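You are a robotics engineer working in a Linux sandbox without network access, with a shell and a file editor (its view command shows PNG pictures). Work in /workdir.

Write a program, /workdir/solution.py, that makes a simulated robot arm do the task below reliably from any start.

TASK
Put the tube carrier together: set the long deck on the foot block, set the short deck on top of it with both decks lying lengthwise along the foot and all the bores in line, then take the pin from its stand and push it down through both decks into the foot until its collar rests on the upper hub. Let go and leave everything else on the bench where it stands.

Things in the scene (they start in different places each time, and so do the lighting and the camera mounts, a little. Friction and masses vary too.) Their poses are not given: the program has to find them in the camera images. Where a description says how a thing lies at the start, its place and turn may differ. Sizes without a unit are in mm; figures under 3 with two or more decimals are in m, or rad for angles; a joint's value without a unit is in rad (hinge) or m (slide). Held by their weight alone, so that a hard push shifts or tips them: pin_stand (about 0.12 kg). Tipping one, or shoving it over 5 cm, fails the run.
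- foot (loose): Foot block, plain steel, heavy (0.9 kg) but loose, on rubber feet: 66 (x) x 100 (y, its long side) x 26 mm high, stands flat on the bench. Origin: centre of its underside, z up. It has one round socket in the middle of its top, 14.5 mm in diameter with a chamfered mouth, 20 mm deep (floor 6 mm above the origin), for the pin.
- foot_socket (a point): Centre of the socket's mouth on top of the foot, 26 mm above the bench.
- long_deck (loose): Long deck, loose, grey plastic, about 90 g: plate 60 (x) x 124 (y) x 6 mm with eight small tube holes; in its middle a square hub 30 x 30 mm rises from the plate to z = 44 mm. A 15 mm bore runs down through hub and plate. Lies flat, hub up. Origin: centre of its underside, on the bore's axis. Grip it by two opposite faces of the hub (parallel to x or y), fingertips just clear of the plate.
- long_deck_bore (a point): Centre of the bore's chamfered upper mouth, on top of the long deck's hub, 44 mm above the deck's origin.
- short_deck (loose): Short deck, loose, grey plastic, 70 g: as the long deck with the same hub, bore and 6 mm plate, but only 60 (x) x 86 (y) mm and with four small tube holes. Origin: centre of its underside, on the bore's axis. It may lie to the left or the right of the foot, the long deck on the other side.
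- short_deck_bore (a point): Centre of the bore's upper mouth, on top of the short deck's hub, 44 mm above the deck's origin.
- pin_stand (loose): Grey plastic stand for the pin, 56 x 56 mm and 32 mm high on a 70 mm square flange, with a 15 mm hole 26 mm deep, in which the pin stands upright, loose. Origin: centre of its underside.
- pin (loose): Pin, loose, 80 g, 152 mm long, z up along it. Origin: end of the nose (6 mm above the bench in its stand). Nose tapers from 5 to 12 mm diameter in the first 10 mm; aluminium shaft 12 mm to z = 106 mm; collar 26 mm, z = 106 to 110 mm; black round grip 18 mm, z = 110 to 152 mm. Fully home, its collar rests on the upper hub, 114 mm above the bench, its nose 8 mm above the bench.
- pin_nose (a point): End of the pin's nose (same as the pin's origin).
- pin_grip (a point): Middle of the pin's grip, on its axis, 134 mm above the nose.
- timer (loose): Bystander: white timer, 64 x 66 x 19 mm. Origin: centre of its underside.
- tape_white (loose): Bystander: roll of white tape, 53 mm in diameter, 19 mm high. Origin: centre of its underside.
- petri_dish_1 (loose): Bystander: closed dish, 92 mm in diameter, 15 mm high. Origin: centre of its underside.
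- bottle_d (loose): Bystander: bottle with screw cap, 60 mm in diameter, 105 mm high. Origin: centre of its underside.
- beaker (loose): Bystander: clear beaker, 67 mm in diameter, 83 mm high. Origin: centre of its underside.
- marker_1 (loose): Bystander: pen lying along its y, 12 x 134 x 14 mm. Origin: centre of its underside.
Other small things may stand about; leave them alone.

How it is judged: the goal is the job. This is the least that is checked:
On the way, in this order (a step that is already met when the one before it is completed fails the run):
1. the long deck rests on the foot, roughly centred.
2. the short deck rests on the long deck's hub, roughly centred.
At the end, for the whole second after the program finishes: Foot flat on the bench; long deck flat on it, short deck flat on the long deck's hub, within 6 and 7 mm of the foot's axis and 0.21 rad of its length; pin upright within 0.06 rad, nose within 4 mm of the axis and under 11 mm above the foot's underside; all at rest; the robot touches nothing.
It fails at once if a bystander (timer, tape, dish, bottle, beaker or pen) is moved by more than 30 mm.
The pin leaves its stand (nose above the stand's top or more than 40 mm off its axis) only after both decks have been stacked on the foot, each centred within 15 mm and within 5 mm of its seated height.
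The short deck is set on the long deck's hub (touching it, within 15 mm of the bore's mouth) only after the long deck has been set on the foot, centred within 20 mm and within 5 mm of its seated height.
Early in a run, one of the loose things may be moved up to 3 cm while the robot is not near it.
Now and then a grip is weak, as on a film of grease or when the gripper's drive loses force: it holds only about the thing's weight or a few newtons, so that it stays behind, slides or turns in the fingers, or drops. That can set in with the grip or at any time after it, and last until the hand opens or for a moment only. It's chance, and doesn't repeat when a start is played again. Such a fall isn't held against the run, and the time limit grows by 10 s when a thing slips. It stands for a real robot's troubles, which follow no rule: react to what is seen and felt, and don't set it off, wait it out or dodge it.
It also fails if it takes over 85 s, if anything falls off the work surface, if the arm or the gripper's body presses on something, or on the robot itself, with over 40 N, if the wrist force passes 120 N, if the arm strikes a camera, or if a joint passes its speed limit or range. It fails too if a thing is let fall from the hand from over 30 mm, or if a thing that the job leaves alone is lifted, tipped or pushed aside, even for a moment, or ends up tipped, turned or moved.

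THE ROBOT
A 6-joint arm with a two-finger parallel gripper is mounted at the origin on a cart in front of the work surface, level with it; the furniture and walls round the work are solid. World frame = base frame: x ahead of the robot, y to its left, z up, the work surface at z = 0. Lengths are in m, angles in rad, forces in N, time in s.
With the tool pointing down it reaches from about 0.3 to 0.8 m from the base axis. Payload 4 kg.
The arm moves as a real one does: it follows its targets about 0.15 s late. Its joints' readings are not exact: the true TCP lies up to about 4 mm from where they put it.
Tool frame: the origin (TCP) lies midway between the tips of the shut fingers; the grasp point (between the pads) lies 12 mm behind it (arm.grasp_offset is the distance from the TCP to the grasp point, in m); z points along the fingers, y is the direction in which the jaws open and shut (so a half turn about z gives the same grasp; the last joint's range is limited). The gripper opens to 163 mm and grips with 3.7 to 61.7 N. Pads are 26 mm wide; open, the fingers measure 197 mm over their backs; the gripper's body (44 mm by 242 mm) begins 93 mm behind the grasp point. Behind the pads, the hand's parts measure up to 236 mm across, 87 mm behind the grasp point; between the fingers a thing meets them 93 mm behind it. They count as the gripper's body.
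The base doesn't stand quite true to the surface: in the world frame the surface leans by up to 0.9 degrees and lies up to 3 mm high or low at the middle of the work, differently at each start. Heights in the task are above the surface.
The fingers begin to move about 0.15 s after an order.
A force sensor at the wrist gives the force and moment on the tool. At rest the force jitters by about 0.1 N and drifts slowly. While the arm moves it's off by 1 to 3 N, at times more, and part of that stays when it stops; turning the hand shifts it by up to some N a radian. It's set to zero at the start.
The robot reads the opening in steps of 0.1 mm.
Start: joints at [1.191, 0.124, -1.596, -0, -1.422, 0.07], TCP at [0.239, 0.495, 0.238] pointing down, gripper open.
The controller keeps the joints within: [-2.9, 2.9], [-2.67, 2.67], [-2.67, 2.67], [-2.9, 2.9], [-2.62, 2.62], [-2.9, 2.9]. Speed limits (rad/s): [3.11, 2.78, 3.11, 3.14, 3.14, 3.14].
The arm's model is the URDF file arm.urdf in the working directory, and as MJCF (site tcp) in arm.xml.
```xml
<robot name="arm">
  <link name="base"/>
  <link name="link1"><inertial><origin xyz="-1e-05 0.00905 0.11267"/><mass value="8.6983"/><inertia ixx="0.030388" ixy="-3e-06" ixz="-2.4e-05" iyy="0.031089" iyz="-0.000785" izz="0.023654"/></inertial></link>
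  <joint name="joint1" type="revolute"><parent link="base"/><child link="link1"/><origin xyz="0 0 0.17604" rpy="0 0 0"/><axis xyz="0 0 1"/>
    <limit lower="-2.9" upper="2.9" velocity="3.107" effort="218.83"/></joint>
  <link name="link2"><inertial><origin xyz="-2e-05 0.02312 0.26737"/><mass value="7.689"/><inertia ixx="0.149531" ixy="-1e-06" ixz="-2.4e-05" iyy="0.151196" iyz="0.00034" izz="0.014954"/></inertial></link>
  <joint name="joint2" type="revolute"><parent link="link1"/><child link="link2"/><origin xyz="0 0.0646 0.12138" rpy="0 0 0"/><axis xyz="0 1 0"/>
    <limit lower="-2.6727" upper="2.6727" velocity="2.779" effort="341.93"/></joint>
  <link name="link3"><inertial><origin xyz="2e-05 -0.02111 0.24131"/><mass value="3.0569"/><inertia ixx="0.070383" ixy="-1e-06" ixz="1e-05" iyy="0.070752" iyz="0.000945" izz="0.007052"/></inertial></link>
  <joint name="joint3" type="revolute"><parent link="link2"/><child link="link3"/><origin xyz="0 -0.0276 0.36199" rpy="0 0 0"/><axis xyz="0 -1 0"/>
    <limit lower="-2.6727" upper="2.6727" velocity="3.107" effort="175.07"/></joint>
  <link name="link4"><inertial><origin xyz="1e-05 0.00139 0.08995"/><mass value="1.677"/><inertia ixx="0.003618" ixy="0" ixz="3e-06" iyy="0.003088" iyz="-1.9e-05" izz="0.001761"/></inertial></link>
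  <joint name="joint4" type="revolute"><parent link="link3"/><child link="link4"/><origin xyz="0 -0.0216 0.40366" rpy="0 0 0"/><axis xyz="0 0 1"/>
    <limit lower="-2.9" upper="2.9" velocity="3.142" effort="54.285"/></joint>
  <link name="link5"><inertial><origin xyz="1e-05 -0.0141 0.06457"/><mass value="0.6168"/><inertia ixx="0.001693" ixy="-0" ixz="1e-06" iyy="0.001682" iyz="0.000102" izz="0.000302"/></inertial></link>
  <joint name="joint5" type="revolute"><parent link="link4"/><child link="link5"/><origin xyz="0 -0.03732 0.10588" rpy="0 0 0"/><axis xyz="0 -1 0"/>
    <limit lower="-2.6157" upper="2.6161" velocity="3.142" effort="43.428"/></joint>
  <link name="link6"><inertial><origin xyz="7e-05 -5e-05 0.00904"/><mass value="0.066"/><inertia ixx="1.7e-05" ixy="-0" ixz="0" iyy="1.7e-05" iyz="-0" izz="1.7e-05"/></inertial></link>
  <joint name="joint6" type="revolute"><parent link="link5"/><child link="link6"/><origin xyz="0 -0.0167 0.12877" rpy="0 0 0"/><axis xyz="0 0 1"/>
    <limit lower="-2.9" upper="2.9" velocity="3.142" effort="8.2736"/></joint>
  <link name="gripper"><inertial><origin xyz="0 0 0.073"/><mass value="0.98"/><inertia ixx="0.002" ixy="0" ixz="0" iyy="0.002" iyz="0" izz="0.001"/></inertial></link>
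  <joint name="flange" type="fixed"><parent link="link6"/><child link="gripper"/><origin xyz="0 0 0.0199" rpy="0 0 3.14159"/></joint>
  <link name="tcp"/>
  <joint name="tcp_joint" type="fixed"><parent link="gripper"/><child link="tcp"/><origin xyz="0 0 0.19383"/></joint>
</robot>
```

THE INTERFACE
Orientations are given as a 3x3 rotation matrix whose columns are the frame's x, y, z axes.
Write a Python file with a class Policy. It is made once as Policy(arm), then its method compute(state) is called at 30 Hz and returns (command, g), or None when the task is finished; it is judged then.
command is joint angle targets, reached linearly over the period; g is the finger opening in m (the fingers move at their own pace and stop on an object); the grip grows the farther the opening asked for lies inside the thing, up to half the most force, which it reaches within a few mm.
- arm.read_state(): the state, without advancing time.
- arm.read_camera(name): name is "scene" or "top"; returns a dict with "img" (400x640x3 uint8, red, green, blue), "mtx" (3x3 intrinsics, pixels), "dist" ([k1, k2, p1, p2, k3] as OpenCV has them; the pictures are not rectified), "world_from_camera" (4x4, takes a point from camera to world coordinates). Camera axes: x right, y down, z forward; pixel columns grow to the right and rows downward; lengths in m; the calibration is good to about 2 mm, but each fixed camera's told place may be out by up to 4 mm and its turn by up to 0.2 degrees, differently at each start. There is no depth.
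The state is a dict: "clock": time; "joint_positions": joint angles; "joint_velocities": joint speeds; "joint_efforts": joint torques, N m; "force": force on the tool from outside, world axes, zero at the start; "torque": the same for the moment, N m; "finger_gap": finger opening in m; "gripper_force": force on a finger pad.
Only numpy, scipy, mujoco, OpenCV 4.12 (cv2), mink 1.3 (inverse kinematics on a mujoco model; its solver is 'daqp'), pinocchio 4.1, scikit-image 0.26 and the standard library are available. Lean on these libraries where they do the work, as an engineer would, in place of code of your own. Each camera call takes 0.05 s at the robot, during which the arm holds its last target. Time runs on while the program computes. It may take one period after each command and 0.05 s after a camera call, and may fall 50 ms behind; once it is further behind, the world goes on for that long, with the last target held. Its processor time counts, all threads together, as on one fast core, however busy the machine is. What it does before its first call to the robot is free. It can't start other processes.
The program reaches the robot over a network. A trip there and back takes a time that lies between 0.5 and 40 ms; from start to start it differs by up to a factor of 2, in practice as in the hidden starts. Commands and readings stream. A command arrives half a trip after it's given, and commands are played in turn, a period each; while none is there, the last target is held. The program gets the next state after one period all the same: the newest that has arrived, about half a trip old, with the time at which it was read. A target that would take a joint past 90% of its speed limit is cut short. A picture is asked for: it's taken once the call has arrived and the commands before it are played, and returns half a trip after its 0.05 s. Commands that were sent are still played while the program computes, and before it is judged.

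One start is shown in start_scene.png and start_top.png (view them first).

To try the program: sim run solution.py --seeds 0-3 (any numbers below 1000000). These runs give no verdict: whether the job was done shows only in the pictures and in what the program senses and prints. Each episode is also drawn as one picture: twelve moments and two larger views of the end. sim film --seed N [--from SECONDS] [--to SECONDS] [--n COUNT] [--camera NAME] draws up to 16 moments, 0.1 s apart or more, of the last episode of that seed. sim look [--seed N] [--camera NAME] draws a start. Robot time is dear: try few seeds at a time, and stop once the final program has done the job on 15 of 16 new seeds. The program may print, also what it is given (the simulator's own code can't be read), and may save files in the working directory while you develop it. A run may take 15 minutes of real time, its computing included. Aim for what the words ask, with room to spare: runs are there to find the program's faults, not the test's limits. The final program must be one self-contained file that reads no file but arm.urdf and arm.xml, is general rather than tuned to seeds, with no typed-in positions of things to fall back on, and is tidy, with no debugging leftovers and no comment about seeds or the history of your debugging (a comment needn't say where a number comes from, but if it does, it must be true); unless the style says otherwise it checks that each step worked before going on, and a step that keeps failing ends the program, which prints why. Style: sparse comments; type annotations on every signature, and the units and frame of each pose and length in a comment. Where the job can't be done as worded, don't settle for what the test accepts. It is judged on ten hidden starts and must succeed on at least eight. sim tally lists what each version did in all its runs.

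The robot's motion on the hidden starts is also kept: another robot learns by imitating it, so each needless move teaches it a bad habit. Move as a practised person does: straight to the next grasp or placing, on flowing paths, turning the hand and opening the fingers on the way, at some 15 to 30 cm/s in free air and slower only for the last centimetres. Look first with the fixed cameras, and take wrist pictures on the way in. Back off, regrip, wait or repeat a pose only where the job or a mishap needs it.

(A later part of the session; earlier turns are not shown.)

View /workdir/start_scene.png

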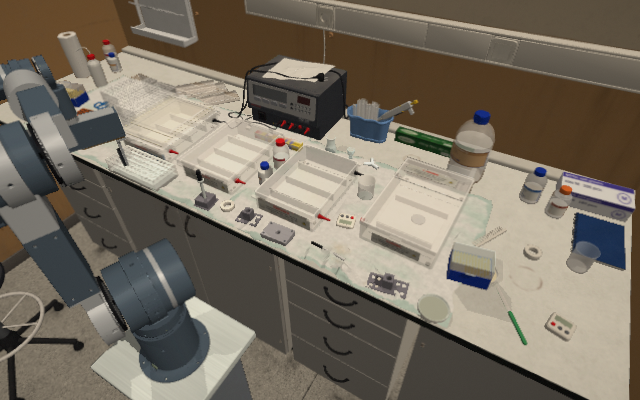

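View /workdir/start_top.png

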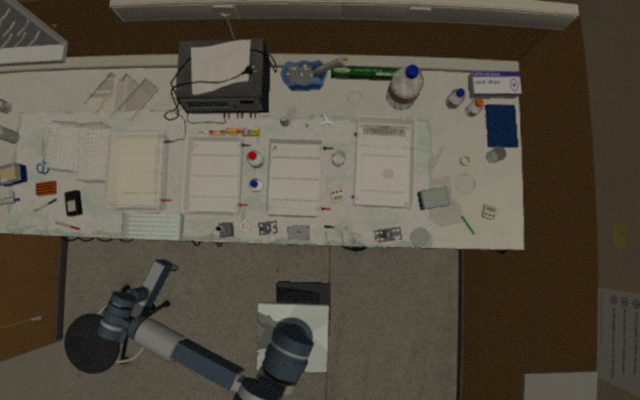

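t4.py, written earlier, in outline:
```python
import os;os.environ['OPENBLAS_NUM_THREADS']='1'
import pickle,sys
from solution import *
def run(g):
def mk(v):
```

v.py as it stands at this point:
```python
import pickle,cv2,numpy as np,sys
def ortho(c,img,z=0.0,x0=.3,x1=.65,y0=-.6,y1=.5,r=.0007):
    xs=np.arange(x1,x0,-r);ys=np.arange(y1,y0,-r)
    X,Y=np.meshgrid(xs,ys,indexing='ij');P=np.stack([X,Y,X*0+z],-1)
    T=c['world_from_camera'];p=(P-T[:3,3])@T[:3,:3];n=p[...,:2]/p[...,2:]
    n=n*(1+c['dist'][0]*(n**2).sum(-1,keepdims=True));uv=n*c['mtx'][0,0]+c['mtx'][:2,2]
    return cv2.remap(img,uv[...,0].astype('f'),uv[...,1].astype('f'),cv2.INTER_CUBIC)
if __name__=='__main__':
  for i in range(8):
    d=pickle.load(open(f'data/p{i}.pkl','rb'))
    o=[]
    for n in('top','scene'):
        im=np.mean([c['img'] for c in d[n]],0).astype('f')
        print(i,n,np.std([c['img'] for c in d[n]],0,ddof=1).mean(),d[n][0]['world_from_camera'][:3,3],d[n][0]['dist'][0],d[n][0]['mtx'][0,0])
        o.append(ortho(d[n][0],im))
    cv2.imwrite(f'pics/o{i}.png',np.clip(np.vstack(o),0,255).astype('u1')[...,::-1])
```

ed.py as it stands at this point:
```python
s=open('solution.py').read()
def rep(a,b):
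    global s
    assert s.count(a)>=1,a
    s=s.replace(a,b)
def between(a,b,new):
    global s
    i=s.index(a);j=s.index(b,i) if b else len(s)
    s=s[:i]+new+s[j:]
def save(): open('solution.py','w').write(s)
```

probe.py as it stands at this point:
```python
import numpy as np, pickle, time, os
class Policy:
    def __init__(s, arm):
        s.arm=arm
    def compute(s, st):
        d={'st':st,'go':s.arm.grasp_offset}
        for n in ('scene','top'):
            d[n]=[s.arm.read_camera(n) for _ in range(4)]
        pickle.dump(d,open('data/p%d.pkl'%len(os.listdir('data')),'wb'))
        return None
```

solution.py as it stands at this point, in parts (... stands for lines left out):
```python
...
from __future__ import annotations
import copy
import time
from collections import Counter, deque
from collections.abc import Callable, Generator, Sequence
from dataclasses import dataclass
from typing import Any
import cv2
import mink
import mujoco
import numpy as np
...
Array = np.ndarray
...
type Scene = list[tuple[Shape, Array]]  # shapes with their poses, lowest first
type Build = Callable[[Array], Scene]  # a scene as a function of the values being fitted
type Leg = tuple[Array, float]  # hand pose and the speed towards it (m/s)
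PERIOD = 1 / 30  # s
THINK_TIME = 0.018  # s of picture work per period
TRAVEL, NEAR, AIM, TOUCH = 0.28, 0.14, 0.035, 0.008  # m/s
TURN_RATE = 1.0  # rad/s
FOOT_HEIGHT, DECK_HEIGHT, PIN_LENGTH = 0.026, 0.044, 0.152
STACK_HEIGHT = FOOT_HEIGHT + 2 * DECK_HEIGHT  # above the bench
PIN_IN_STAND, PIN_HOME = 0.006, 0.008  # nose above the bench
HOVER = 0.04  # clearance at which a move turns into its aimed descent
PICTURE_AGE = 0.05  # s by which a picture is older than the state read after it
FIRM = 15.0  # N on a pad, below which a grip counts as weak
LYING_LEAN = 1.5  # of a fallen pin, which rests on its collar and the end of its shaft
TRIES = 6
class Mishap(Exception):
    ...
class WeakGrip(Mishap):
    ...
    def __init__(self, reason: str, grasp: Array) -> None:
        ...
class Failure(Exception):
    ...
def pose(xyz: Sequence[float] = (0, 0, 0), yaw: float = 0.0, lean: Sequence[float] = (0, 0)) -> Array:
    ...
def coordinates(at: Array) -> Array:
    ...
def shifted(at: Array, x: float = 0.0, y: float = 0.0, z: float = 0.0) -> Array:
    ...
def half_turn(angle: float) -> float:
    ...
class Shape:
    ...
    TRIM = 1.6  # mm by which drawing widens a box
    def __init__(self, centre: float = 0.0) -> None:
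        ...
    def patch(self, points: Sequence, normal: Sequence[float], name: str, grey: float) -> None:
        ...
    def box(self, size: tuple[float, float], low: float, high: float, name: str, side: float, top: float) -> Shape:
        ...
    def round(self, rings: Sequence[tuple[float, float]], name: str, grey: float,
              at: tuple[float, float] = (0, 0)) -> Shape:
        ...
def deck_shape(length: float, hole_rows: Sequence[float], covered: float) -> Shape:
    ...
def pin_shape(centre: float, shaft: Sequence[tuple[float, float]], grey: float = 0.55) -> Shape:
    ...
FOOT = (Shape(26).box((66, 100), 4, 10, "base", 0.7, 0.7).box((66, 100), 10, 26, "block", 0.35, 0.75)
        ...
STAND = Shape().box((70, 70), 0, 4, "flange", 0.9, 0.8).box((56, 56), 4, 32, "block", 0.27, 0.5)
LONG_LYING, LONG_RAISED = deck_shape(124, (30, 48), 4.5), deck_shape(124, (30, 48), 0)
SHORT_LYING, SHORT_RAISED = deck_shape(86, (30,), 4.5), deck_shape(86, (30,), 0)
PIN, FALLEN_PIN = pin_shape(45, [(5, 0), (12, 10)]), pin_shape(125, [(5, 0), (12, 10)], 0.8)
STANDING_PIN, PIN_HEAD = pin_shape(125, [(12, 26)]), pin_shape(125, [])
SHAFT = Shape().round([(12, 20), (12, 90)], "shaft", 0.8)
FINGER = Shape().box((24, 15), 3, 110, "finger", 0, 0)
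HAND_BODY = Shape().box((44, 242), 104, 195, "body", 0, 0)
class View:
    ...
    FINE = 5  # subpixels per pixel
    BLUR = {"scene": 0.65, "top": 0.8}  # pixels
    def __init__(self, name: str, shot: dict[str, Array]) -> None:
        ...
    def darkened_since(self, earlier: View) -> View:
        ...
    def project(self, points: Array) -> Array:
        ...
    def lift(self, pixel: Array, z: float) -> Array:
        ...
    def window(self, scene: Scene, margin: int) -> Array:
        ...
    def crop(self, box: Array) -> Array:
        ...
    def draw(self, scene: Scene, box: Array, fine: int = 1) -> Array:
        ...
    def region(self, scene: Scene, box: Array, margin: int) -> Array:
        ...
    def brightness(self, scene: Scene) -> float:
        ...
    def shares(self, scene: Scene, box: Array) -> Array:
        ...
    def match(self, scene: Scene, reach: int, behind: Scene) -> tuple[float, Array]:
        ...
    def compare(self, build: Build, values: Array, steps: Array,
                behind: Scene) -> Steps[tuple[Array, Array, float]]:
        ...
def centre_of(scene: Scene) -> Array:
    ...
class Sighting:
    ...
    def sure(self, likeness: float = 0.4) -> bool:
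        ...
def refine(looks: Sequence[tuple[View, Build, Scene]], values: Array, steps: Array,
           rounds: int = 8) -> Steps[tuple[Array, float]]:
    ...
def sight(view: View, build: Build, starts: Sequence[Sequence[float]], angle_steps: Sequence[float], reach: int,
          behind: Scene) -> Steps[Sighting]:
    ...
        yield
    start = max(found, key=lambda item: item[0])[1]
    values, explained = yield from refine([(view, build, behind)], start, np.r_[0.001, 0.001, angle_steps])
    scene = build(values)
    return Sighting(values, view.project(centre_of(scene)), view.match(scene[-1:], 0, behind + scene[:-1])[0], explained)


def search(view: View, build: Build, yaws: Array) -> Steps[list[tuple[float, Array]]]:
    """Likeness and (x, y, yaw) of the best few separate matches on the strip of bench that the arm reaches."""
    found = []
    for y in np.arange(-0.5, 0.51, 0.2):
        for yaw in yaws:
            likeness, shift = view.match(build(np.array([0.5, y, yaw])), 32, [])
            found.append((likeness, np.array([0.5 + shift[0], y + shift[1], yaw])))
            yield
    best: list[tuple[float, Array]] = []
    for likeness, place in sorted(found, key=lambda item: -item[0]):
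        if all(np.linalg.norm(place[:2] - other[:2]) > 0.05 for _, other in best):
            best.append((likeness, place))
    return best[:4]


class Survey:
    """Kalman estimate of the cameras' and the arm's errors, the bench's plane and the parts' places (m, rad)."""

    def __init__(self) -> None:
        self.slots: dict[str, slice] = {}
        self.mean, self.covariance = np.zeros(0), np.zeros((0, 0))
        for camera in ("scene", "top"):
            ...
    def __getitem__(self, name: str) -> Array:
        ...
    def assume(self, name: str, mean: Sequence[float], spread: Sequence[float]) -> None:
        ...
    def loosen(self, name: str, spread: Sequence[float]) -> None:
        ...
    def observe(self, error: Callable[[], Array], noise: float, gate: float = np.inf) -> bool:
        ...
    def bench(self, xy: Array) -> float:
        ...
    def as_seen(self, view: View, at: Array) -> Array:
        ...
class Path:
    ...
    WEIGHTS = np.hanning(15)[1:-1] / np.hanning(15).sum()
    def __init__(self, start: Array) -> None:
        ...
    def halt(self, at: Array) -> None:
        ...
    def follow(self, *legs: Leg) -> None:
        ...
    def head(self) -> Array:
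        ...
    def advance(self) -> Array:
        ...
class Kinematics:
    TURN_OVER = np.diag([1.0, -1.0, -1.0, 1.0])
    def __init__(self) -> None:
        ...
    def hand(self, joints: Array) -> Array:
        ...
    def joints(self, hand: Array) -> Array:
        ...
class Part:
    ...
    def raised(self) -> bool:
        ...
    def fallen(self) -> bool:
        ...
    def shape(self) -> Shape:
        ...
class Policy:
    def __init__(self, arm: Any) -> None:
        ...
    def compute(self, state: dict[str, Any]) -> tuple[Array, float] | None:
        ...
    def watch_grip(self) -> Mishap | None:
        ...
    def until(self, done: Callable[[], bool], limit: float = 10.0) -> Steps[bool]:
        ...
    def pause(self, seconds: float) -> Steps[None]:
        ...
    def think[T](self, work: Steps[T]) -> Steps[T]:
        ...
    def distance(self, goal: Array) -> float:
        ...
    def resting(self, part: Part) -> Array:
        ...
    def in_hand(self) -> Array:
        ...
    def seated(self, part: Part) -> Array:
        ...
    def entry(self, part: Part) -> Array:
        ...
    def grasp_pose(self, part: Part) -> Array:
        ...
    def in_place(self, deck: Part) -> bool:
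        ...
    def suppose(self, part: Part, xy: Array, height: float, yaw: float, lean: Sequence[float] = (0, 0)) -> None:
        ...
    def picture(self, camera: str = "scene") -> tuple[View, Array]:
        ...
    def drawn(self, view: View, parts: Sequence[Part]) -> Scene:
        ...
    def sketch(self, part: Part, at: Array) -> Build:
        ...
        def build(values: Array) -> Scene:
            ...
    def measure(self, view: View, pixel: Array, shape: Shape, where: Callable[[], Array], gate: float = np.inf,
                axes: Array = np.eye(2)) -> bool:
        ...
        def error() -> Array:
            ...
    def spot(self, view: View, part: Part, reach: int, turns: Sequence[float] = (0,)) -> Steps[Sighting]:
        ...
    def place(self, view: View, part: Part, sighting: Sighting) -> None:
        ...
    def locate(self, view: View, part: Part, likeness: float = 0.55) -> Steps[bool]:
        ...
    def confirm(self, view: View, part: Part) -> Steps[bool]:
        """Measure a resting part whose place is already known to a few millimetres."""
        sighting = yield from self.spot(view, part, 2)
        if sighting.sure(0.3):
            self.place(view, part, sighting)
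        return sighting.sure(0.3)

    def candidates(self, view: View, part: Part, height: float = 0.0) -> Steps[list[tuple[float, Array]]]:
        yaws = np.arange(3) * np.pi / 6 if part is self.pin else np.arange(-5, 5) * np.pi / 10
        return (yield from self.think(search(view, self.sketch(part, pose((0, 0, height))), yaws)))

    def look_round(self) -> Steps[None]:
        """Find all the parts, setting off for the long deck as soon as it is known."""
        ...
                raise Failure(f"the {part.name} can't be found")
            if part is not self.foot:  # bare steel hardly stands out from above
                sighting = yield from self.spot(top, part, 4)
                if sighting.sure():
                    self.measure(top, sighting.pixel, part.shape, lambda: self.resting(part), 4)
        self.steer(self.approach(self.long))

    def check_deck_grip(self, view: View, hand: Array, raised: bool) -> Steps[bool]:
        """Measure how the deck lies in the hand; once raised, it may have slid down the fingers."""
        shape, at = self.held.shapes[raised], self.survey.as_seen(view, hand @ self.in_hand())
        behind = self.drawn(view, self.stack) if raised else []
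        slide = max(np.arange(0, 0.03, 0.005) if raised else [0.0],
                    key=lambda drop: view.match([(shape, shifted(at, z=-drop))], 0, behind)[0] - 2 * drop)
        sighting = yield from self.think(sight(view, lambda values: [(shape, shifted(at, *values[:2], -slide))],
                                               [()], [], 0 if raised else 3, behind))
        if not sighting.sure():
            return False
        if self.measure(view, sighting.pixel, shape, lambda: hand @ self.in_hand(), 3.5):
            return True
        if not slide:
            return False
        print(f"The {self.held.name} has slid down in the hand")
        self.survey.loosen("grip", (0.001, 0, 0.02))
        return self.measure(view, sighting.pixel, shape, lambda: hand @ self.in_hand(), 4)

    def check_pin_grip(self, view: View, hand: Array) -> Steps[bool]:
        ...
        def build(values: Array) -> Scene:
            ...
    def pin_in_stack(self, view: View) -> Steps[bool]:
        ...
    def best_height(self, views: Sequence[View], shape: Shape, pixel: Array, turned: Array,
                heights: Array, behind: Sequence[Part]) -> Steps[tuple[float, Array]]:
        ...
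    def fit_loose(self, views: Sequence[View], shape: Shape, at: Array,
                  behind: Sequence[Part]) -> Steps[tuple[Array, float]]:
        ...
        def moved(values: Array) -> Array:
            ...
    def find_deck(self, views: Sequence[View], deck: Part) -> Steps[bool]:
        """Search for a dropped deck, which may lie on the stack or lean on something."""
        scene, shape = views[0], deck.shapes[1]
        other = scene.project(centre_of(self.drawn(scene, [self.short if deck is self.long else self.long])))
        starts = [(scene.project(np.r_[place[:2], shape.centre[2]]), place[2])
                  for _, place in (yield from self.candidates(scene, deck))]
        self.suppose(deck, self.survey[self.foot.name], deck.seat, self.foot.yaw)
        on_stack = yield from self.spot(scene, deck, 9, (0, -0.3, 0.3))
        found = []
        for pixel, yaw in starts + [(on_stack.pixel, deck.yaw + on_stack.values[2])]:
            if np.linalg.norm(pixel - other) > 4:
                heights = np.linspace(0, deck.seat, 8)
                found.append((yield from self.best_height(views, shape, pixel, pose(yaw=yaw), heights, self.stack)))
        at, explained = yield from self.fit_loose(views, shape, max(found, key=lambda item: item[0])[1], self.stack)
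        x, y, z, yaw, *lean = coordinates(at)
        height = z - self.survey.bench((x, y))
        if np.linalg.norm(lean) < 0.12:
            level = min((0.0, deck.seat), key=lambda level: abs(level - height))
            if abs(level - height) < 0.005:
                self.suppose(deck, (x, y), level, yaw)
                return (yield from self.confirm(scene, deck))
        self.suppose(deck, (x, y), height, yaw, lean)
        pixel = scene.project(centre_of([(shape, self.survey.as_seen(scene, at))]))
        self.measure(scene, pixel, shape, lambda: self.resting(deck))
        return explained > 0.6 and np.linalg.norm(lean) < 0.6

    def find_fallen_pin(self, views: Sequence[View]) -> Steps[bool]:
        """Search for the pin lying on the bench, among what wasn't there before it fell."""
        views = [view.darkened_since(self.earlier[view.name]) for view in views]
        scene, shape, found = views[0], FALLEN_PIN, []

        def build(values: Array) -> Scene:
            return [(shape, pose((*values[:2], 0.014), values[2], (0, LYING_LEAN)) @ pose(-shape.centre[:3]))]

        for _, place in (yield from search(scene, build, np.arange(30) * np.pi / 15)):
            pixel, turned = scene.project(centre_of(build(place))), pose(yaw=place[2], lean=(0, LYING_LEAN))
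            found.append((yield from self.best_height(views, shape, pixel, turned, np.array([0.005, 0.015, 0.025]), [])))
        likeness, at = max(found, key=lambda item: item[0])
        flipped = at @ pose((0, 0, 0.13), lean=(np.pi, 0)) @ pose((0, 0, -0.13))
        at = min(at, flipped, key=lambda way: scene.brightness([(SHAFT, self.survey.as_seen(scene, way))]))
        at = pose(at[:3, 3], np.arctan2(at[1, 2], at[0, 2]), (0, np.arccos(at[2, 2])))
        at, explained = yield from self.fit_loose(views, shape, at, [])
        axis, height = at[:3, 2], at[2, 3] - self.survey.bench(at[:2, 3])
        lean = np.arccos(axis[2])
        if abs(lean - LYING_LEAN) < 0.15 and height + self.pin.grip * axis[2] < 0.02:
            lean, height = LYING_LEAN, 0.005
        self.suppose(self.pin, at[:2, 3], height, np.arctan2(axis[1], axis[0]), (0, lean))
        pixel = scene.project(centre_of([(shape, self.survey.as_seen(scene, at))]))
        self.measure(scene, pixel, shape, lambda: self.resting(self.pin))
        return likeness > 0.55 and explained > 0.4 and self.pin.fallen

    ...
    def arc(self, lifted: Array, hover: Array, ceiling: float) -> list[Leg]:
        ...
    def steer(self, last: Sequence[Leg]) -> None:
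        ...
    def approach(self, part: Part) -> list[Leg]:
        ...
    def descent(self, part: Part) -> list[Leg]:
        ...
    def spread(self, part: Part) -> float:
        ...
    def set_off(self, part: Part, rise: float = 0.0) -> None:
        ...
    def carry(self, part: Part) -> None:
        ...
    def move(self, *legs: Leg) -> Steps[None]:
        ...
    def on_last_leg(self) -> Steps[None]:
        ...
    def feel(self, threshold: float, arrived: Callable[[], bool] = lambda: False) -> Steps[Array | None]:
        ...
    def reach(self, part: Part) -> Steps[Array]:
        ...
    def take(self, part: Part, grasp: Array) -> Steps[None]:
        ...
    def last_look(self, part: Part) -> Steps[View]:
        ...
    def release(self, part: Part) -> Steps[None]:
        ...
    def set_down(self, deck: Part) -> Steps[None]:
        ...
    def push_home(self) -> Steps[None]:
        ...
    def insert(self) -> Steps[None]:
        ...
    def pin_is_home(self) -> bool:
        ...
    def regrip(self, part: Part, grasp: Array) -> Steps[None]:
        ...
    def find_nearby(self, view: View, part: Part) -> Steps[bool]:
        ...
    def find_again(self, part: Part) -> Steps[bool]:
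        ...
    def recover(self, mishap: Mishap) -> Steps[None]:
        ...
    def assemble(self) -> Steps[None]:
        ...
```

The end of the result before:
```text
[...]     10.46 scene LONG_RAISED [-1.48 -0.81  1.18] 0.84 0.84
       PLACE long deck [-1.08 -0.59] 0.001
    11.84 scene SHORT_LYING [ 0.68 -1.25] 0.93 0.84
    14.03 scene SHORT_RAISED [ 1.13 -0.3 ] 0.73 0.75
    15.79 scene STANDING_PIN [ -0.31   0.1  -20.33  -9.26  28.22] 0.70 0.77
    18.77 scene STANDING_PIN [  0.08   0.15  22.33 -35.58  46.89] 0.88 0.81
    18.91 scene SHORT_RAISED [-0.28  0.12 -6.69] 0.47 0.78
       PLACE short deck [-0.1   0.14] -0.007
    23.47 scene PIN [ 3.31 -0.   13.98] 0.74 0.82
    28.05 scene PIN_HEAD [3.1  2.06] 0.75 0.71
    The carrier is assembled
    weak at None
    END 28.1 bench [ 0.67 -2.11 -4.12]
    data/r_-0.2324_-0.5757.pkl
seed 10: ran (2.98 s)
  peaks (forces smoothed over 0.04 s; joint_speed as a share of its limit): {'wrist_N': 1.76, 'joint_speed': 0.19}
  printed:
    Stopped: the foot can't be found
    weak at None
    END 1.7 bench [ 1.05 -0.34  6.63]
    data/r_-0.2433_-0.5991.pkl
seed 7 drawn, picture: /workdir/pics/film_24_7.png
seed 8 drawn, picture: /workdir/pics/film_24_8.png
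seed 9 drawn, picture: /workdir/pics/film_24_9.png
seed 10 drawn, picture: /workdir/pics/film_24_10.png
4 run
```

```bash
cd /workdir; cat > t12.py <<'E'
from t4 import *
from v import ortho
import glob,solution
S=solution.sight;R=[]
def s2(*a):
    r=yield from S(*a);R.append(r);return r
solution.sight=s2
seen=set();o=[]
items=[]
for f in sorted(glob.glob('data/r_*')):
    V=pickle.load(open(f,'rb'))['v'];items.append((f[7:-4],mk(V[0]),mk(V[1])))
for f in sorted(glob.glob('data/p*')):
    d=pickle.load(open(f,'rb'));items.append((f[5:-4],View('scene',d['scene'][0]),View('top',d['top'][0])))
for f,a,b in items:
    k=tuple(a.place.round(4))
    if k in seen: continue
    seen.add(k)
    P=Policy(None);P.began=1e9;P.picture=lambda c='scene':((a,b)[c=='top'],None);P.path=Path(pose((.24,.5,.24)));R.clear();C=[]
    c0=P.candidates
    def c1(*x):
        r=yield from c0(*x);C.append(r);return r
    P.candidates=c1
    try: run(P.look_round());ok='ok'
    except Failure as e: ok='FAIL';o.append(cv2.resize(a.image[180:320,190:430],None,fx=5,fy=5,interpolation=0))
    print('%16s'%f,ok,' | '.join(' '.join('%.2f@%5.2f'%(l,p[1]) for l,p in c[:2]) for c in C),' ||',' '.join('%.2f/%.2f'%(r.likeness,r.explained) for r in R))
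if o:cv2.imwrite('pics/b.png',np.vstack(o)[...,::-1])
E
python t12.py
```

View /workdir/pics/b.png

```text
 -0.2120_-0.5891 ok 0.80@ 0.15 0.75@-0.48 | 0.91@-0.48 0.80@ 0.16 | 0.59@-0.18 0.57@ 0.45 | 0.85@ 0.43 0.54@ 0.16  || 0.88/0.81 0.80/0.72 0.93/0.87 0.88/0.79 0.82/0.79 0.82/0.81 0.80/0.82
 -0.2124_-0.5938 ok 0.86@-0.42 0.71@ 0.10 | 0.89@ 0.09 0.81@-0.42 | 0.89@-0.04 0.64@ 0.40 | 0.83@ 0.39 0.52@-0.06  || 0.96/0.92 0.94/0.89 0.92/0.88 0.87/0.83 0.80/0.85 0.84/0.85 0.92/0.82
 -0.2197_-0.5889 ok 0.94@-0.37 0.77@ 0.21 | 0.89@ 0.22 0.85@-0.37 | 0.74@-0.09 0.54@ 0.47 | 0.85@ 0.44 0.52@-0.11  || 0.96/0.92 0.92/0.86 0.95/0.90 0.86/0.79 0.85/0.86 0.82/0.84 0.88/0.86
 -0.2324_-0.5757 ok 0.81@ 0.13 0.74@-0.31 | 0.90@-0.31 0.74@ 0.13 | 0.71@-0.05 0.63@ 0.45 | 0.89@ 0.43 0.44@ 0.15  || 0.86/0.82 0.79/0.72 0.93/0.87 0.81/0.80 0.87/0.81 0.84/0.76 0.77/0.84
 -0.2346_-0.5995 ok 0.88@ 0.17 0.78@-0.35 | 0.90@-0.35 0.83@ 0.17 | 0.78@ 0.02 0.63@ 0.41 | 0.80@ 0.40 0.46@ 0.18  || 0.91/0.88 0.87/0.80 0.92/0.88 0.77/0.75 0.72/0.83 0.83/0.84 0.85/0.85
 -0.2406_-0.6212 ok 0.89@ 0.14 0.72@-0.39 | 0.83@-0.39 0.78@ 0.14 | 0.72@-0.03 0.56@ 0.47 | 0.88@ 0.45 0.48@-0.06  || 0.91/0.84 0.88/0.82 0.97/0.92 0.96/0.89 0.86/0.79 0.86/0.84 0.91/0.86
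 -0.2433_-0.5991 FAIL 0.84@-0.28 0.75@ 0.14 | 0.86@ 0.14 0.76@-0.28 | 0.68@ 0.42 0.68@-0.07 | 0.83@ 0.41 0.49@-0.08  || 0.93/0.90 0.90/0.85 0.88/0.81 0.87/0.77 0.80/0.85 0.81/0.85 0.58/0.54
 -0.2476_-0.6253 ok 0.87@-0.34 0.73@ 0.13 | 0.86@ 0.13 0.81@-0.34 | 0.87@-0.08 0.61@ 0.57 | 0.83@ 0.39 0.46@-0.10  || 0.90/0.83 0.89/0.81 0.89/0.84 0.88/0.81 0.79/0.81 0.87/0.81 0.90/0.85
 -0.2513_-0.5928 FAIL 0.73@ 0.13 0.72@-0.36 | 0.80@-0.36 0.75@ 0.14 | 0.71@ 0.40 0.64@-0.05 | 0.84@ 0.39 0.47@ 0.15  || 0.84/0.78 0.56/0.64 0.82/0.73 0.69/0.62 0.80/0.83 0.74/0.73 0.58/0.53
 -0.2516_-0.6077 ok 0.79@-0.40 0.73@ 0.06 | 0.83@ 0.06 0.79@-0.40 | 0.83@-0.13 0.65@ 0.47 | 0.86@ 0.45 0.50@-0.15  || 0.96/0.92 0.92/0.86 0.85/0.76 0.66/0.60 0.86/0.82 0.80/0.82 0.85/0.88
 -0.2615_-0.6201 ok 0.90@-0.39 0.75@ 0.16 | 0.93@ 0.16 0.85@-0.39 | 0.71@ 0.03 0.53@ 0.46 | 0.86@ 0.44 0.52@ 0.15  || 0.96/0.92 0.93/0.88 0.96/0.90 0.93/0.85 0.83/0.85 0.83/0.85 0.91/0.86
```

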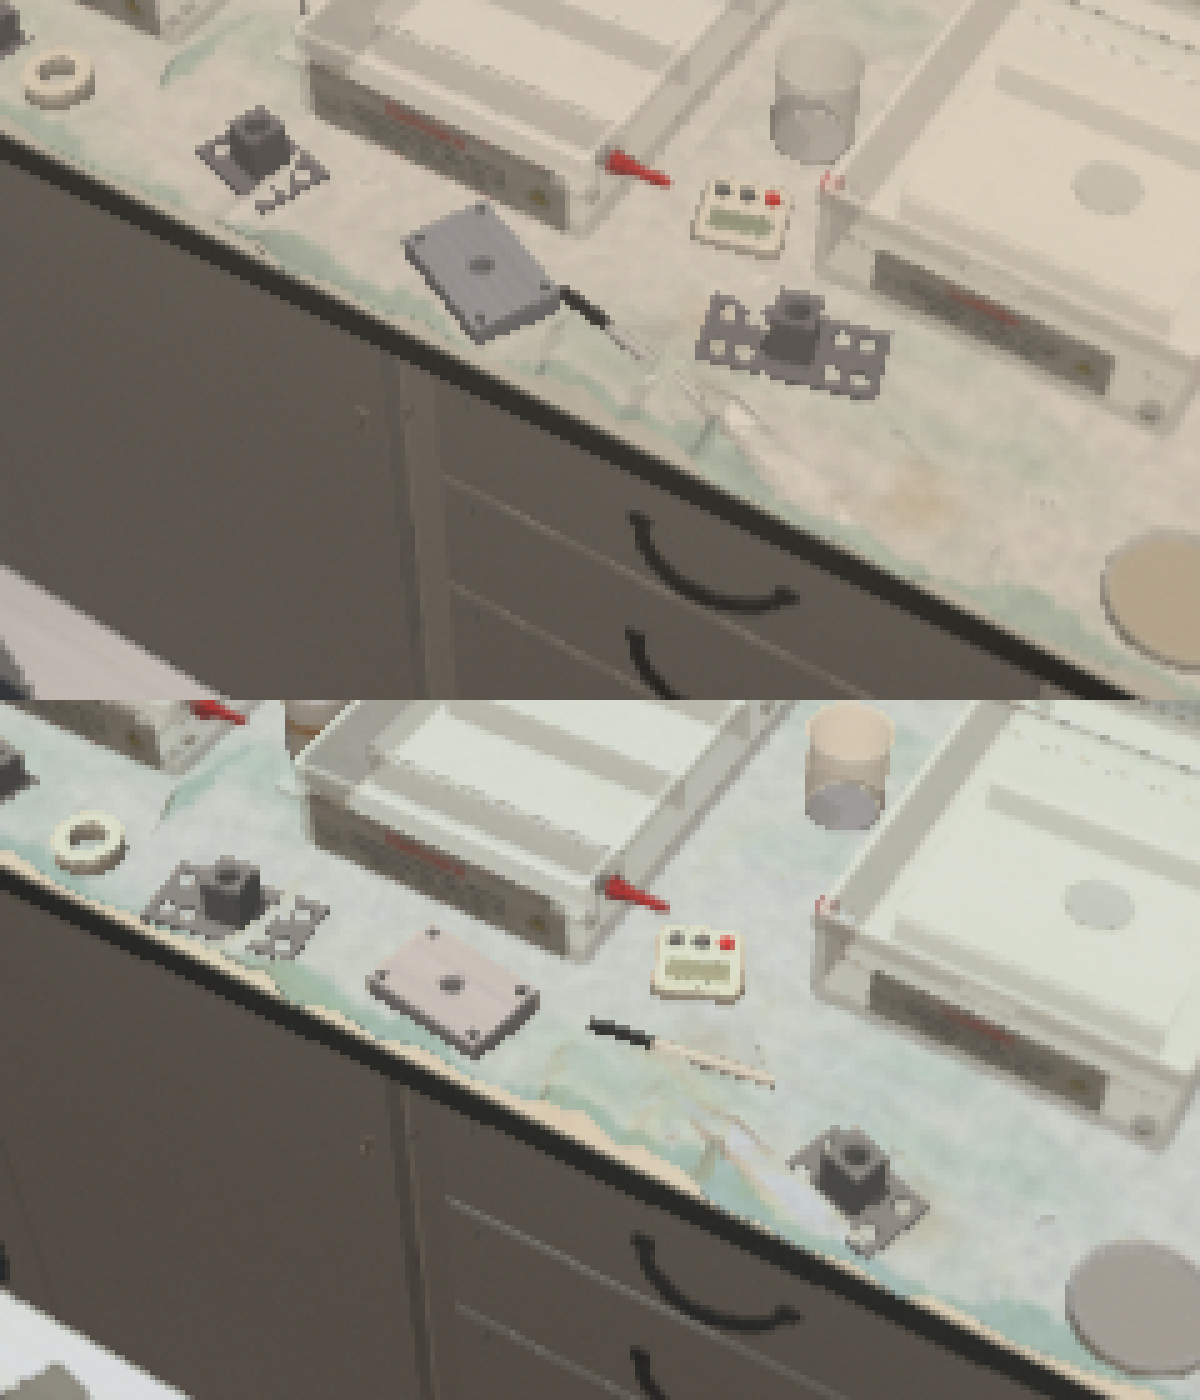

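```bash
cd /workdir; python - <<'E'
from ed import *
between('def search(','class Survey','''def search(view: View, build: Build, yaws: Array,
           span: Sequence[float] = (-0.6, 0.6)) -> Steps[list[tuple[float, Array]]]:
    """Likeness and (x, y, yaw) of the best few separate matches within the arm's reach and this span of y (m)."""
    found = []
    for y in np.arange(span[0] + 0.1, span[1] + 0.05, 0.2):
        for yaw in yaws:
            likeness, shift = view.match(build(np.array([0.5, y, yaw])), 32, [])
            found.append((likeness, np.array([0.5 + shift[0], y + shift[1], yaw])))
            yield
    best: list[tuple[float, Array]] = []
    for likeness, place in sorted(found, key=lambda item: -item[0]):
        if all(np.linalg.norm(place[:2] - other[:2]) > 0.05 for _, other in best):
            best.append((likeness, place))
    return best[:4]


''')
between('    def candidates','    def check_deck_grip','''    def candidates(self, view: View, part: Part, span: Sequence[float] = (-0.6, 0.6)) -> Steps[list[Array]]:
        """Likely (x, y, yaw) of a part on the bench, best first."""
        yaws = np.arange(3) * np.pi / 6 if part is self.pin else np.arange(-5, 5) * np.pi / 10
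        at = pose((0, 0, PIN_IN_STAND if part is self.pin else 0.0))
        return [place for _, place in (yield from self.think(search(view, self.sketch(part, at), yaws, span)))]

    def rate(self, view: View, part: Part, place: Array) -> Steps[float]:
        """How well the part fits near this (x, y, yaw)."""
        self.suppose(part, place[:2], part.height, place[2])
        sighting = yield from self.spot(view, part, 2)
        return sighting.likeness + sighting.explained

    def look_round(self) -> Steps[None]:
        """Find all the parts, setting off for the long deck as soon as it is known."""
        (scene, _), (top, _) = self.picture(), self.picture("top")
        self.earlier.update(scene=scene, top=top)
        _, *_ = stands = yield from self.candidates(scene, self.pin)
        self.suppose(self.pin, stands[0][:2], PIN_IN_STAND, stands[0][2])

        # The short deck's sketch finds both decks; the long one is where the long sketch gains most on it.
        places = [place for place in (yield from self.candidates(scene, self.short))
                  if np.linalg.norm(place[:2] - stands[0][:2]) > 0.07][:2]
        gains = []
        for place in places:
            gains.append((yield from self.rate(scene, self.long, place)) - (yield from self.rate(scene, self.short, place)))
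        print(np.round(gains, 2), end=' ')
        for deck, index in zip((self.short, self.long), np.argsort(gains)):
            self.suppose(deck, places[index][:2], 0.0, places[index][2])
        self.set_off(self.long)

        low, high = sorted(place[1] for place in places)
        rated = []
        for place in (yield from self.candidates(scene, self.foot, (low, high))):
            if low + 0.07 < place[1] < high - 0.07:
                rated.append(((yield from self.rate(scene, self.foot, place)), place))
        print(np.round([r[0] for r in rated], 2), end=' ')
        if not rated:
            raise Failure("there's no foot between the decks")
        place = max(rated, key=lambda item: item[0])[1]
        self.suppose(self.foot, place[:2], 0.0, place[2])

        for part in (self.long, self.short, self.pin, self.foot):
            if not (yield from self.locate(scene, part, 0.45)):
                raise Failure(f"the {part.name} can't be found")
            if part is not self.foot:  # bare steel hardly stands out from above
                sighting = yield from self.spot(top, part, 4)
                if sighting.sure():
                    self.measure(top, sighting.pixel, part.shape, lambda: self.resting(part), 4)
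        self.steer(self.approach(self.long))

''')
rep("_, *_ = stands = yield from self.candidates(scene, self.pin)\n        self.suppose(self.pin, stands[0][:2], PIN_IN_STAND, stands[0][2])","stand = (yield from self.candidates(scene, self.pin))[0]\n        self.suppose(self.pin, stand[:2], PIN_IN_STAND, stand[2])")
rep("stands[0][:2]","stand[:2]")
rep("for _, place in (yield from self.candidates(scene, deck))]","for place in (yield from self.candidates(scene, deck))]")
rep('''    best: list[tuple[float, Array]] = []
    for likeness, place in sorted(found, key=lambda item: -item[0]):
        if all(np.linalg.norm(place[:2] - other[:2]) > 0.05 for _, other in best):
            best.append((likeness, place))
''','''    best: list[Array] = []
    for _, place in sorted(found, key=lambda item: -item[0]):
        if all(np.linalg.norm(place[:2] - other[:2]) > 0.05 for other in best):
            best.append(place)
''')
rep('''def search(view: View, build: Build, yaws: Array,
           span: Sequence[float] = (-0.6, 0.6)) -> Steps[list[tuple[float, Array]]]:
    """Likeness and (x, y, yaw) of the best few separate matches within the arm's reach and this span of y (m)."""''','''def search(view: View, build: Build, yaws: Array, span: Sequence[float] = BENCH_SPAN) -> Steps[list[Array]]:
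    """The (x, y, yaw) of the best few separate matches within the arm's reach and this span of y (m), best first."""''')
rep("span: Sequence[float] = (-0.6, 0.6))","span: Sequence[float] = BENCH_SPAN)")
rep("return [place for _, place in (yield from self.think(search(view, self.sketch(part, at), yaws, span)))]","return (yield from self.think(search(view, self.sketch(part, at), yaws, span)))")
rep("for _, place in (yield from search(scene, build","for place in (yield from search(scene, build")
rep("HOVER = ","BENCH_SPAN = (-0.6, 0.6)  # y within which the arm can work on the bench\nHOVER = ")
save()
E
sed -i "s/' | '.join(' '.join('%.2f@%5.2f'%(l,p\[1\]) for l,p in c\[:2\]) for c in C)/[round(float(P.survey[p.name][1]),2) for p in P.order],[round(float(p.yaw),2) for p in P.order]/; s/for r in R))/for r in R[-7:]))/" t12.py; python t12.py
```

```text
[-0.48  0.17] [1.6]  -0.2120_-0.5891 ok [-0.18, 0.15, -0.48, 0.43] [-0.19, -0.11, 0.36, 1.09]  || 0.88/0.81 0.80/0.71 0.93/0.87 0.88/0.79 0.81/0.79 0.82/0.81 0.80/0.81
[-0.5   0.14] [1.75 0.92 0.92]  -0.2124_-0.5938 ok [-0.04, -0.42, 0.09, 0.39] [0.0, 0.05, -0.23, -0.23]  || 0.96/0.92 0.94/0.89 0.92/0.88 0.87/0.83 0.80/0.85 0.84/0.85 0.92/0.82
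[-0.53  0.12] [1.73 0.65]  -0.2197_-0.5889 ok [-0.09, -0.38, 0.21, 0.44] [-0.13, -0.01, -0.16, 0.24]  || 0.96/0.92 0.92/0.86 0.95/0.90 0.86/0.79 0.85/0.86 0.82/0.84 0.88/0.86
[-0.43  0.16] [1.61 0.29 0.73]  -0.2324_-0.5757 ok [-0.05, 0.13, -0.32, 0.43] [0.09, 0.36, -0.05, -0.09]  || 0.86/0.82 0.79/0.72 0.93/0.87 0.81/0.80 0.87/0.81 0.84/0.76 0.77/0.84
[-0.42  0.07] [1.69 0.38]  -0.2346_-0.5995 ok [0.02, 0.17, -0.35, 0.39] [0.04, -0.26, -0.02, -0.24]  || 0.91/0.88 0.87/0.80 0.92/0.88 0.77/0.75 0.72/0.83 0.83/0.84 0.85/0.85
[-0.48  0.21] [1.77 0.84]  -0.2406_-0.6212 ok [-0.04, 0.14, -0.39, 0.44] [-0.16, 0.04, -0.17, 0.02]  || 0.91/0.84 0.88/0.82 0.97/0.92 0.96/0.89 0.86/0.79 0.86/0.84 0.91/0.86
[-0.36  0.16] [1.66 0.58]  -0.2433_-0.5991 ok [-0.07, -0.28, 0.13, 0.4] [-0.45, 0.24, -0.3, 1.35]  || 0.93/0.90 0.90/0.85 0.88/0.81 0.87/0.77 0.80/0.85 0.81/0.85 0.82/0.85
[-0.37  0.15] [1.75]  -0.2476_-0.6253 ok [-0.08, -0.34, 0.12, 0.38] [-0.25, -0.25, -0.39, 0.46]  || 0.90/0.83 0.89/0.81 0.89/0.84 0.88/0.81 0.79/0.81 0.87/0.81 0.90/0.84
[-0.55 -0.33] [1.62]  -0.2513_-0.5928 FAIL [-0.05, 0.14, -0.36, 0.39] [-0.31, -1.57, -0.31, 0.0]  || 0.50/0.50 0.81/0.73 0.21/0.37 0.36/0.54 0.81/0.81 0.26/0.36
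[-0.34  0.14] [1.72 0.77]  -0.2516_-0.6077 ok [-0.13, -0.4, 0.06, 0.44] [0.05, -0.19, -0.19, -0.25]  || 0.96/0.92 0.92/0.86 0.85/0.76 0.65/0.60 0.86/0.82 0.80/0.82 0.85/0.88
[-0.47  0.11] [1.78 0.76]  -0.2615_-0.6201 ok [0.03, -0.39, 0.16, 0.44] [-0.17, 0.0, -0.26, 0.41]  || 0.96/0.92 0.93/0.88 0.96/0.90 0.93/0.85 0.83/0.85 0.83/0.85 0.91/0.86
```

```bash
cd /workdir; python - <<'E'
from ed import *
between('    def rate(','    def look_round','''    def rate(self, view: View, part: Part, place: Array) -> Steps[tuple[float, Array]]:
        """How well the part fits, at any turn, near this place, and its (x, y, yaw) there."""
        self.suppose(part, place[:2], 0.0, 0.0)
        sighting = yield from self.spot(view, part, 3, YAWS)
        return sighting.likeness + sighting.explained, sighting.values + (*place[:2], 0)

''')
rep("else np.arange(-5, 5) * np.pi / 10","else YAWS")
rep("HOVER = ","YAWS = np.arange(-5, 5) * np.pi / 10  # tried when searching for the foot or a deck\nHOVER = ")
between("        # The short deck's sketch","        for part in (self.long, self.short, self.pin, self.foot)",'''        # The short deck's sketch finds both decks; the long one is where the long sketch gains most on it.
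        places = [place for place in (yield from self.candidates(scene, self.short))
                  if np.linalg.norm(place[:2] - stand[:2]) > 0.07][:2]
        fits = []
        for place in places:
            fits.append(((yield from self.rate(scene, self.long, place)),
                         (yield from self.rate(scene, self.short, place))))
        fits.sort(key=lambda fit: fit[1][0] - fit[0][0])
        print(np.round([f[0][0] - f[1][0] for f in fits], 2), end=' ')
        for index, deck in enumerate((self.long, self.short)):
            place = fits[index][index][1]
            self.suppose(deck, place[:2], 0.0, place[2])
        self.set_off(self.long)

        low, high = sorted(place[1] for place in places)
        rated = []
        for place in (yield from self.candidates(scene, self.foot, (low, high))):
            if low + 0.07 < place[1] < high - 0.07:
                rated.append((yield from self.rate(scene, self.foot, place)))
        print(np.round([r[0] for r in rated], 2), end=' ')
        if not rated:
            raise Failure("there's no foot between the decks")
        place = max(rated, key=lambda item: item[0])[1]
        self.suppose(self.foot, place[:2], 0.0, place[2])

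''')
save()
E
sed -i 's/range(4)/range(1)/' probe.py; sim run probe.py --seeds 100-123 | tail -1; python t12.py
```

```text
24 run
[ 0.17 -0.48] [1.6]  -0.2120_-0.5891 ok [-0.18, 0.15, -0.48, 0.43] [-0.19, -0.12, 0.37, 1.07]  || 0.88/0.81 0.80/0.72 0.93/0.87 0.88/0.79 0.81/0.79 0.83/0.81 0.79/0.81
[ 0.14 -0.5 ] [1.75 0.92 0.92]  -0.2124_-0.5938 ok [-0.04, -0.42, 0.09, 0.39] [0.0, 0.05, -0.23, -0.22]  || 0.96/0.92 0.94/0.89 0.92/0.89 0.87/0.83 0.80/0.85 0.85/0.85 0.91/0.82
[ 0.12 -0.53] [1.73 0.65]  -0.2197_-0.5889 ok [-0.09, -0.38, 0.21, 0.44] [-0.13, -0.01, -0.16, 0.24]  || 0.96/0.92 0.92/0.86 0.95/0.90 0.86/0.79 0.85/0.86 0.82/0.84 0.88/0.86
[ 0.16 -0.43] [1.61 0.29 0.73]  -0.2324_-0.5757 ok [-0.05, 0.13, -0.32, 0.43] [0.09, 0.36, -0.05, -0.09]  || 0.86/0.82 0.78/0.71 0.93/0.87 0.81/0.80 0.87/0.81 0.84/0.76 0.77/0.84
[ 0.07 -0.42] [1.69 0.62]  -0.2346_-0.5995 ok [0.02, 0.17, -0.35, 0.39] [0.04, -0.26, -0.02, -0.25]  || 0.91/0.88 0.86/0.80 0.92/0.88 0.77/0.76 0.72/0.83 0.83/0.84 0.85/0.84
[ 0.21 -0.48] [1.77 0.84]  -0.2406_-0.6212 ok [-0.03, 0.14, -0.39, 0.44] [-0.16, 0.04, -0.17, 0.03]  || 0.91/0.84 0.88/0.82 0.97/0.92 0.96/0.89 0.85/0.79 0.86/0.84 0.91/0.86
[ 0.16 -0.36] [1.66 0.58]  -0.2433_-0.5991 ok [-0.07, -0.28, 0.13, 0.4] [-0.46, 0.24, -0.29, 1.35]  || 0.93/0.90 0.90/0.85 0.88/0.81 0.87/0.77 0.79/0.85 0.82/0.85 0.82/0.85
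[ 0.15 -0.37] [1.75]  -0.2476_-0.6253 ok [-0.08, -0.34, 0.12, 0.38] [-0.25, -0.25, -0.39, 0.47]  || 0.90/0.83 0.89/0.81 0.89/0.84 0.88/0.81 0.79/0.81 0.88/0.81 0.90/0.84
[ 0.71 -0.55] [1.61]  -0.2513_-0.5928 ok [-0.05, 0.13, -0.36, 0.39] [-0.15, 0.15, -0.37, -0.21]  || 0.84/0.78 0.55/0.63 0.81/0.73 0.70/0.62 0.77/0.83 0.74/0.74 0.81/0.82
[ 0.14 -0.34] [1.72 0.78]  -0.2516_-0.6077 ok [-0.13, -0.4, 0.06, 0.44] [0.05, -0.19, -0.15, -0.26]  || 0.96/0.92 0.92/0.86 0.85/0.76 0.66/0.60 0.86/0.83 0.80/0.82 0.85/0.88
[ 0.11 -0.47] [1.78 0.76]  -0.2615_-0.6201 ok [0.03, -0.39, 0.16, 0.44] [-0.17, 0.0, -0.25, 0.4]  || 0.96/0.93 0.93/0.88 0.95/0.90 0.92/0.85 0.83/0.85 0.83/0.85 0.91/0.86
[ 0.11 -0.43] [1.76 0.82]              p19 ok [-0.01, -0.36, 0.16, 0.43] [0.08, 0.34, -0.25, 0.35]  || 0.93/0.87 0.94/0.87 0.94/0.86 0.83/0.75 0.86/0.81 0.86/0.83 0.89/0.86
[-0.05 -0.46] [1.66]              p20 ok [-0.09, 0.17, -0.39, 0.43] [0.22, 0.04, 0.18, -0.08]  || 0.89/0.79 0.78/0.66 0.95/0.92 0.93/0.88 0.85/0.81 0.82/0.80 0.84/0.82
[-0.02 -0.44] [1.64 0.77]              p21 ok [-0.11, 0.05, -0.4, 0.39] [-0.34, 0.2, 0.06, 0.27]  || 0.79/0.63 0.61/0.57 0.96/0.91 0.93/0.86 0.74/0.79 0.88/0.82 0.83/0.81
[ 0.14 -0.4 ] [1.62 0.94 0.79]              p22 ok [-0.03, -0.46, 0.29, 0.41] [-0.02, -0.14, 0.26, -0.09]  || 0.96/0.93 0.93/0.88 0.95/0.89 0.95/0.88 0.70/0.80 0.86/0.84 0.79/0.83
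[ 0.09 -0.44] [1.8  0.78 0.74]              p23 ok [-0.16, 0.06, -0.41, 0.44] [-0.2, -0.11, 0.04, -0.09]  || 0.86/0.76 0.84/0.74 0.96/0.92 0.92/0.87 0.88/0.83 0.82/0.80 0.91/0.90
[ 0.07 -0.38] [1.31 0.83]              p24 ok [-0.19, -0.43, 0.13, 0.41] [-0.38, -0.63, -0.14, -0.06]  || 0.92/0.87 0.88/0.81 0.86/0.76 0.75/0.68 0.89/0.86 0.88/0.89 0.75/0.58
[ 0.09 -0.44] [1.77]              p25 ok [0.02, -0.29, 0.23, 0.46] [-0.01, 0.09, 0.24, -0.1]  || 0.92/0.88 0.88/0.83 0.96/0.92 0.89/0.86 0.79/0.77 0.83/0.73 0.90/0.87
[ 0.1  -0.38] [1.56 0.41 0.8 ]              p26 ok [0.04, -0.38, 0.19, 0.34] [0.18, 0.45, -0.24, -0.23]  || 0.92/0.87 0.90/0.83 0.95/0.90 0.86/0.81 0.68/0.81 0.82/0.81 0.77/0.80
[ 0.14 -0.4 ] [1.77]              p27 ok [-0.03, -0.4, 0.14, 0.39] [-0.21, 0.04, -0.16, 1.2]  || 0.95/0.91 0.95/0.89 0.92/0.85 0.87/0.80 0.78/0.80 0.80/0.76 0.91/0.86
[ 0.12 -0.46] [1.7 0.7]              p28 ok [-0.1, -0.41, 0.09, 0.35] [0.07, 0.34, -0.22, 1.25]  || 0.96/0.91 0.95/0.89 0.91/0.85 0.86/0.78 0.73/0.85 0.83/0.83 0.88/0.82
[ 0.12 -0.48] [1.6 0.9]              p29 ok [-0.16, 0.08, -0.4, 0.4] [-0.08, -0.28, 0.06, -0.05]  || 0.84/0.75 0.75/0.66 0.94/0.86 0.92/0.86 0.79/0.76 0.86/0.82 0.75/0.85
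[ 0.4  -0.51] [1.28 0.83]              p30 ok [-0.13, 0.14, -0.47, 0.44] [0.27, 0.46, -0.17, -0.09]  || 0.85/0.80 0.86/0.79 0.96/0.94 0.94/0.88 0.89/0.88 0.88/0.83 0.55/0.73
[ 0.23 -0.55] [1.79 0.78]              p31 ok [-0.03, 0.19, -0.4, 0.4] [-0.05, -0.04, 0.4, 1.24]  || 0.94/0.91 0.93/0.87 0.96/0.91 0.95/0.89 0.80/0.82 0.85/0.81 0.91/0.88
[ 0.11 -0.42] [1.75]              p32 ok [-0.01, -0.36, 0.25, 0.44] [0.1, 0.37, 0.03, -0.26]  || 0.95/0.91 0.93/0.87 0.95/0.90 0.85/0.76 0.88/0.83 0.83/0.84 0.89/0.86
[ 0.16 -0.42] [1.57 0.43]              p33 ok [-0.01, 0.2, -0.35, 0.44] [0.08, 0.15, -0.12, 0.07]  || 0.93/0.90 0.80/0.81 0.94/0.91 0.88/0.83 0.88/0.80 0.80/0.78 0.75/0.81
[ 0.14 -0.41] [1.74]              p34 ok [-0.14, -0.28, 0.08, 0.41] [0.07, -0.02, -0.23, 0.13]  || 0.93/0.89 0.89/0.83 0.89/0.83 0.73/0.68 0.78/0.82 0.82/0.81 0.89/0.86
[ 0.13 -0.38] [1.76]              p35 ok [-0.07, -0.39, 0.12, 0.31] [0.16, -0.31, -0.02, 0.14]  || 0.96/0.92 0.88/0.85 0.84/0.74 0.54/0.62 0.69/0.86 0.83/0.88 0.91/0.86
[ 0.19 -0.36] [1.57 0.94]              p36 ok [-0.19, -0.36, 0.2, 0.38] [-0.19, -0.18, -1.02, 0.03]  || 0.94/0.90 0.91/0.85 0.73/0.60 0.70/0.52 0.88/0.87 0.89/0.85 0.73/0.83
[ 0.22 -0.44] [1.62]              p37 ok [-0.06, 0.26, -0.34, 0.44] [0.02, -0.31, -0.26, -0.16]  || 0.95/0.92 0.93/0.83 0.96/0.93 0.93/0.88 0.87/0.85 0.83/0.77 0.84/0.78
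[ 0.12 -0.55] [1.68]              p38 ok [-0.13, 0.17, -0.41, 0.45] [-0.23, -0.22, 0.19, -0.15]  || 0.93/0.87 0.85/0.77 0.95/0.91 0.94/0.86 0.87/0.81 0.82/0.80 0.85/0.83
[ 0.17 -0.47] [1.67 0.82 0.32]              p39 ok [-0.03, -0.45, 0.18, 0.35] [-0.12, -0.07, 0.12, 0.2]  || 0.96/0.91 0.95/0.89 0.95/0.90 0.90/0.81 0.78/0.84 0.88/0.87 0.80/0.87
[ 0.18 -0.45] [1.54 0.9 ]              p40 ok [-0.19, 0.11, -0.45, 0.44] [0.04, 0.02, -0.57, 0.19]  || 0.86/0.84 0.77/0.73 0.93/0.91 0.85/0.83 0.83/0.83 0.78/0.82 0.75/0.79
[ 0.19 -0.36] [1.64]              p41 ok [-0.09, 0.2, -0.3, 0.41] [-0.18, -0.39, 0.09, -0.15]  || 0.95/0.91 0.93/0.85 0.82/0.69 0.77/0.67 0.84/0.79 0.83/0.75 0.81/0.81
[ 0.15 -0.3 ] [1.5 0.7]              p42 FAIL [-0.09, 0.13, -0.28, 0.39] [-0.02, 0.12, 0.36, 0.0]  || 0.86/0.79 0.77/0.72 0.75/0.75 0.36/0.33 0.86/0.79 0.85/0.77 0.72/0.55
```

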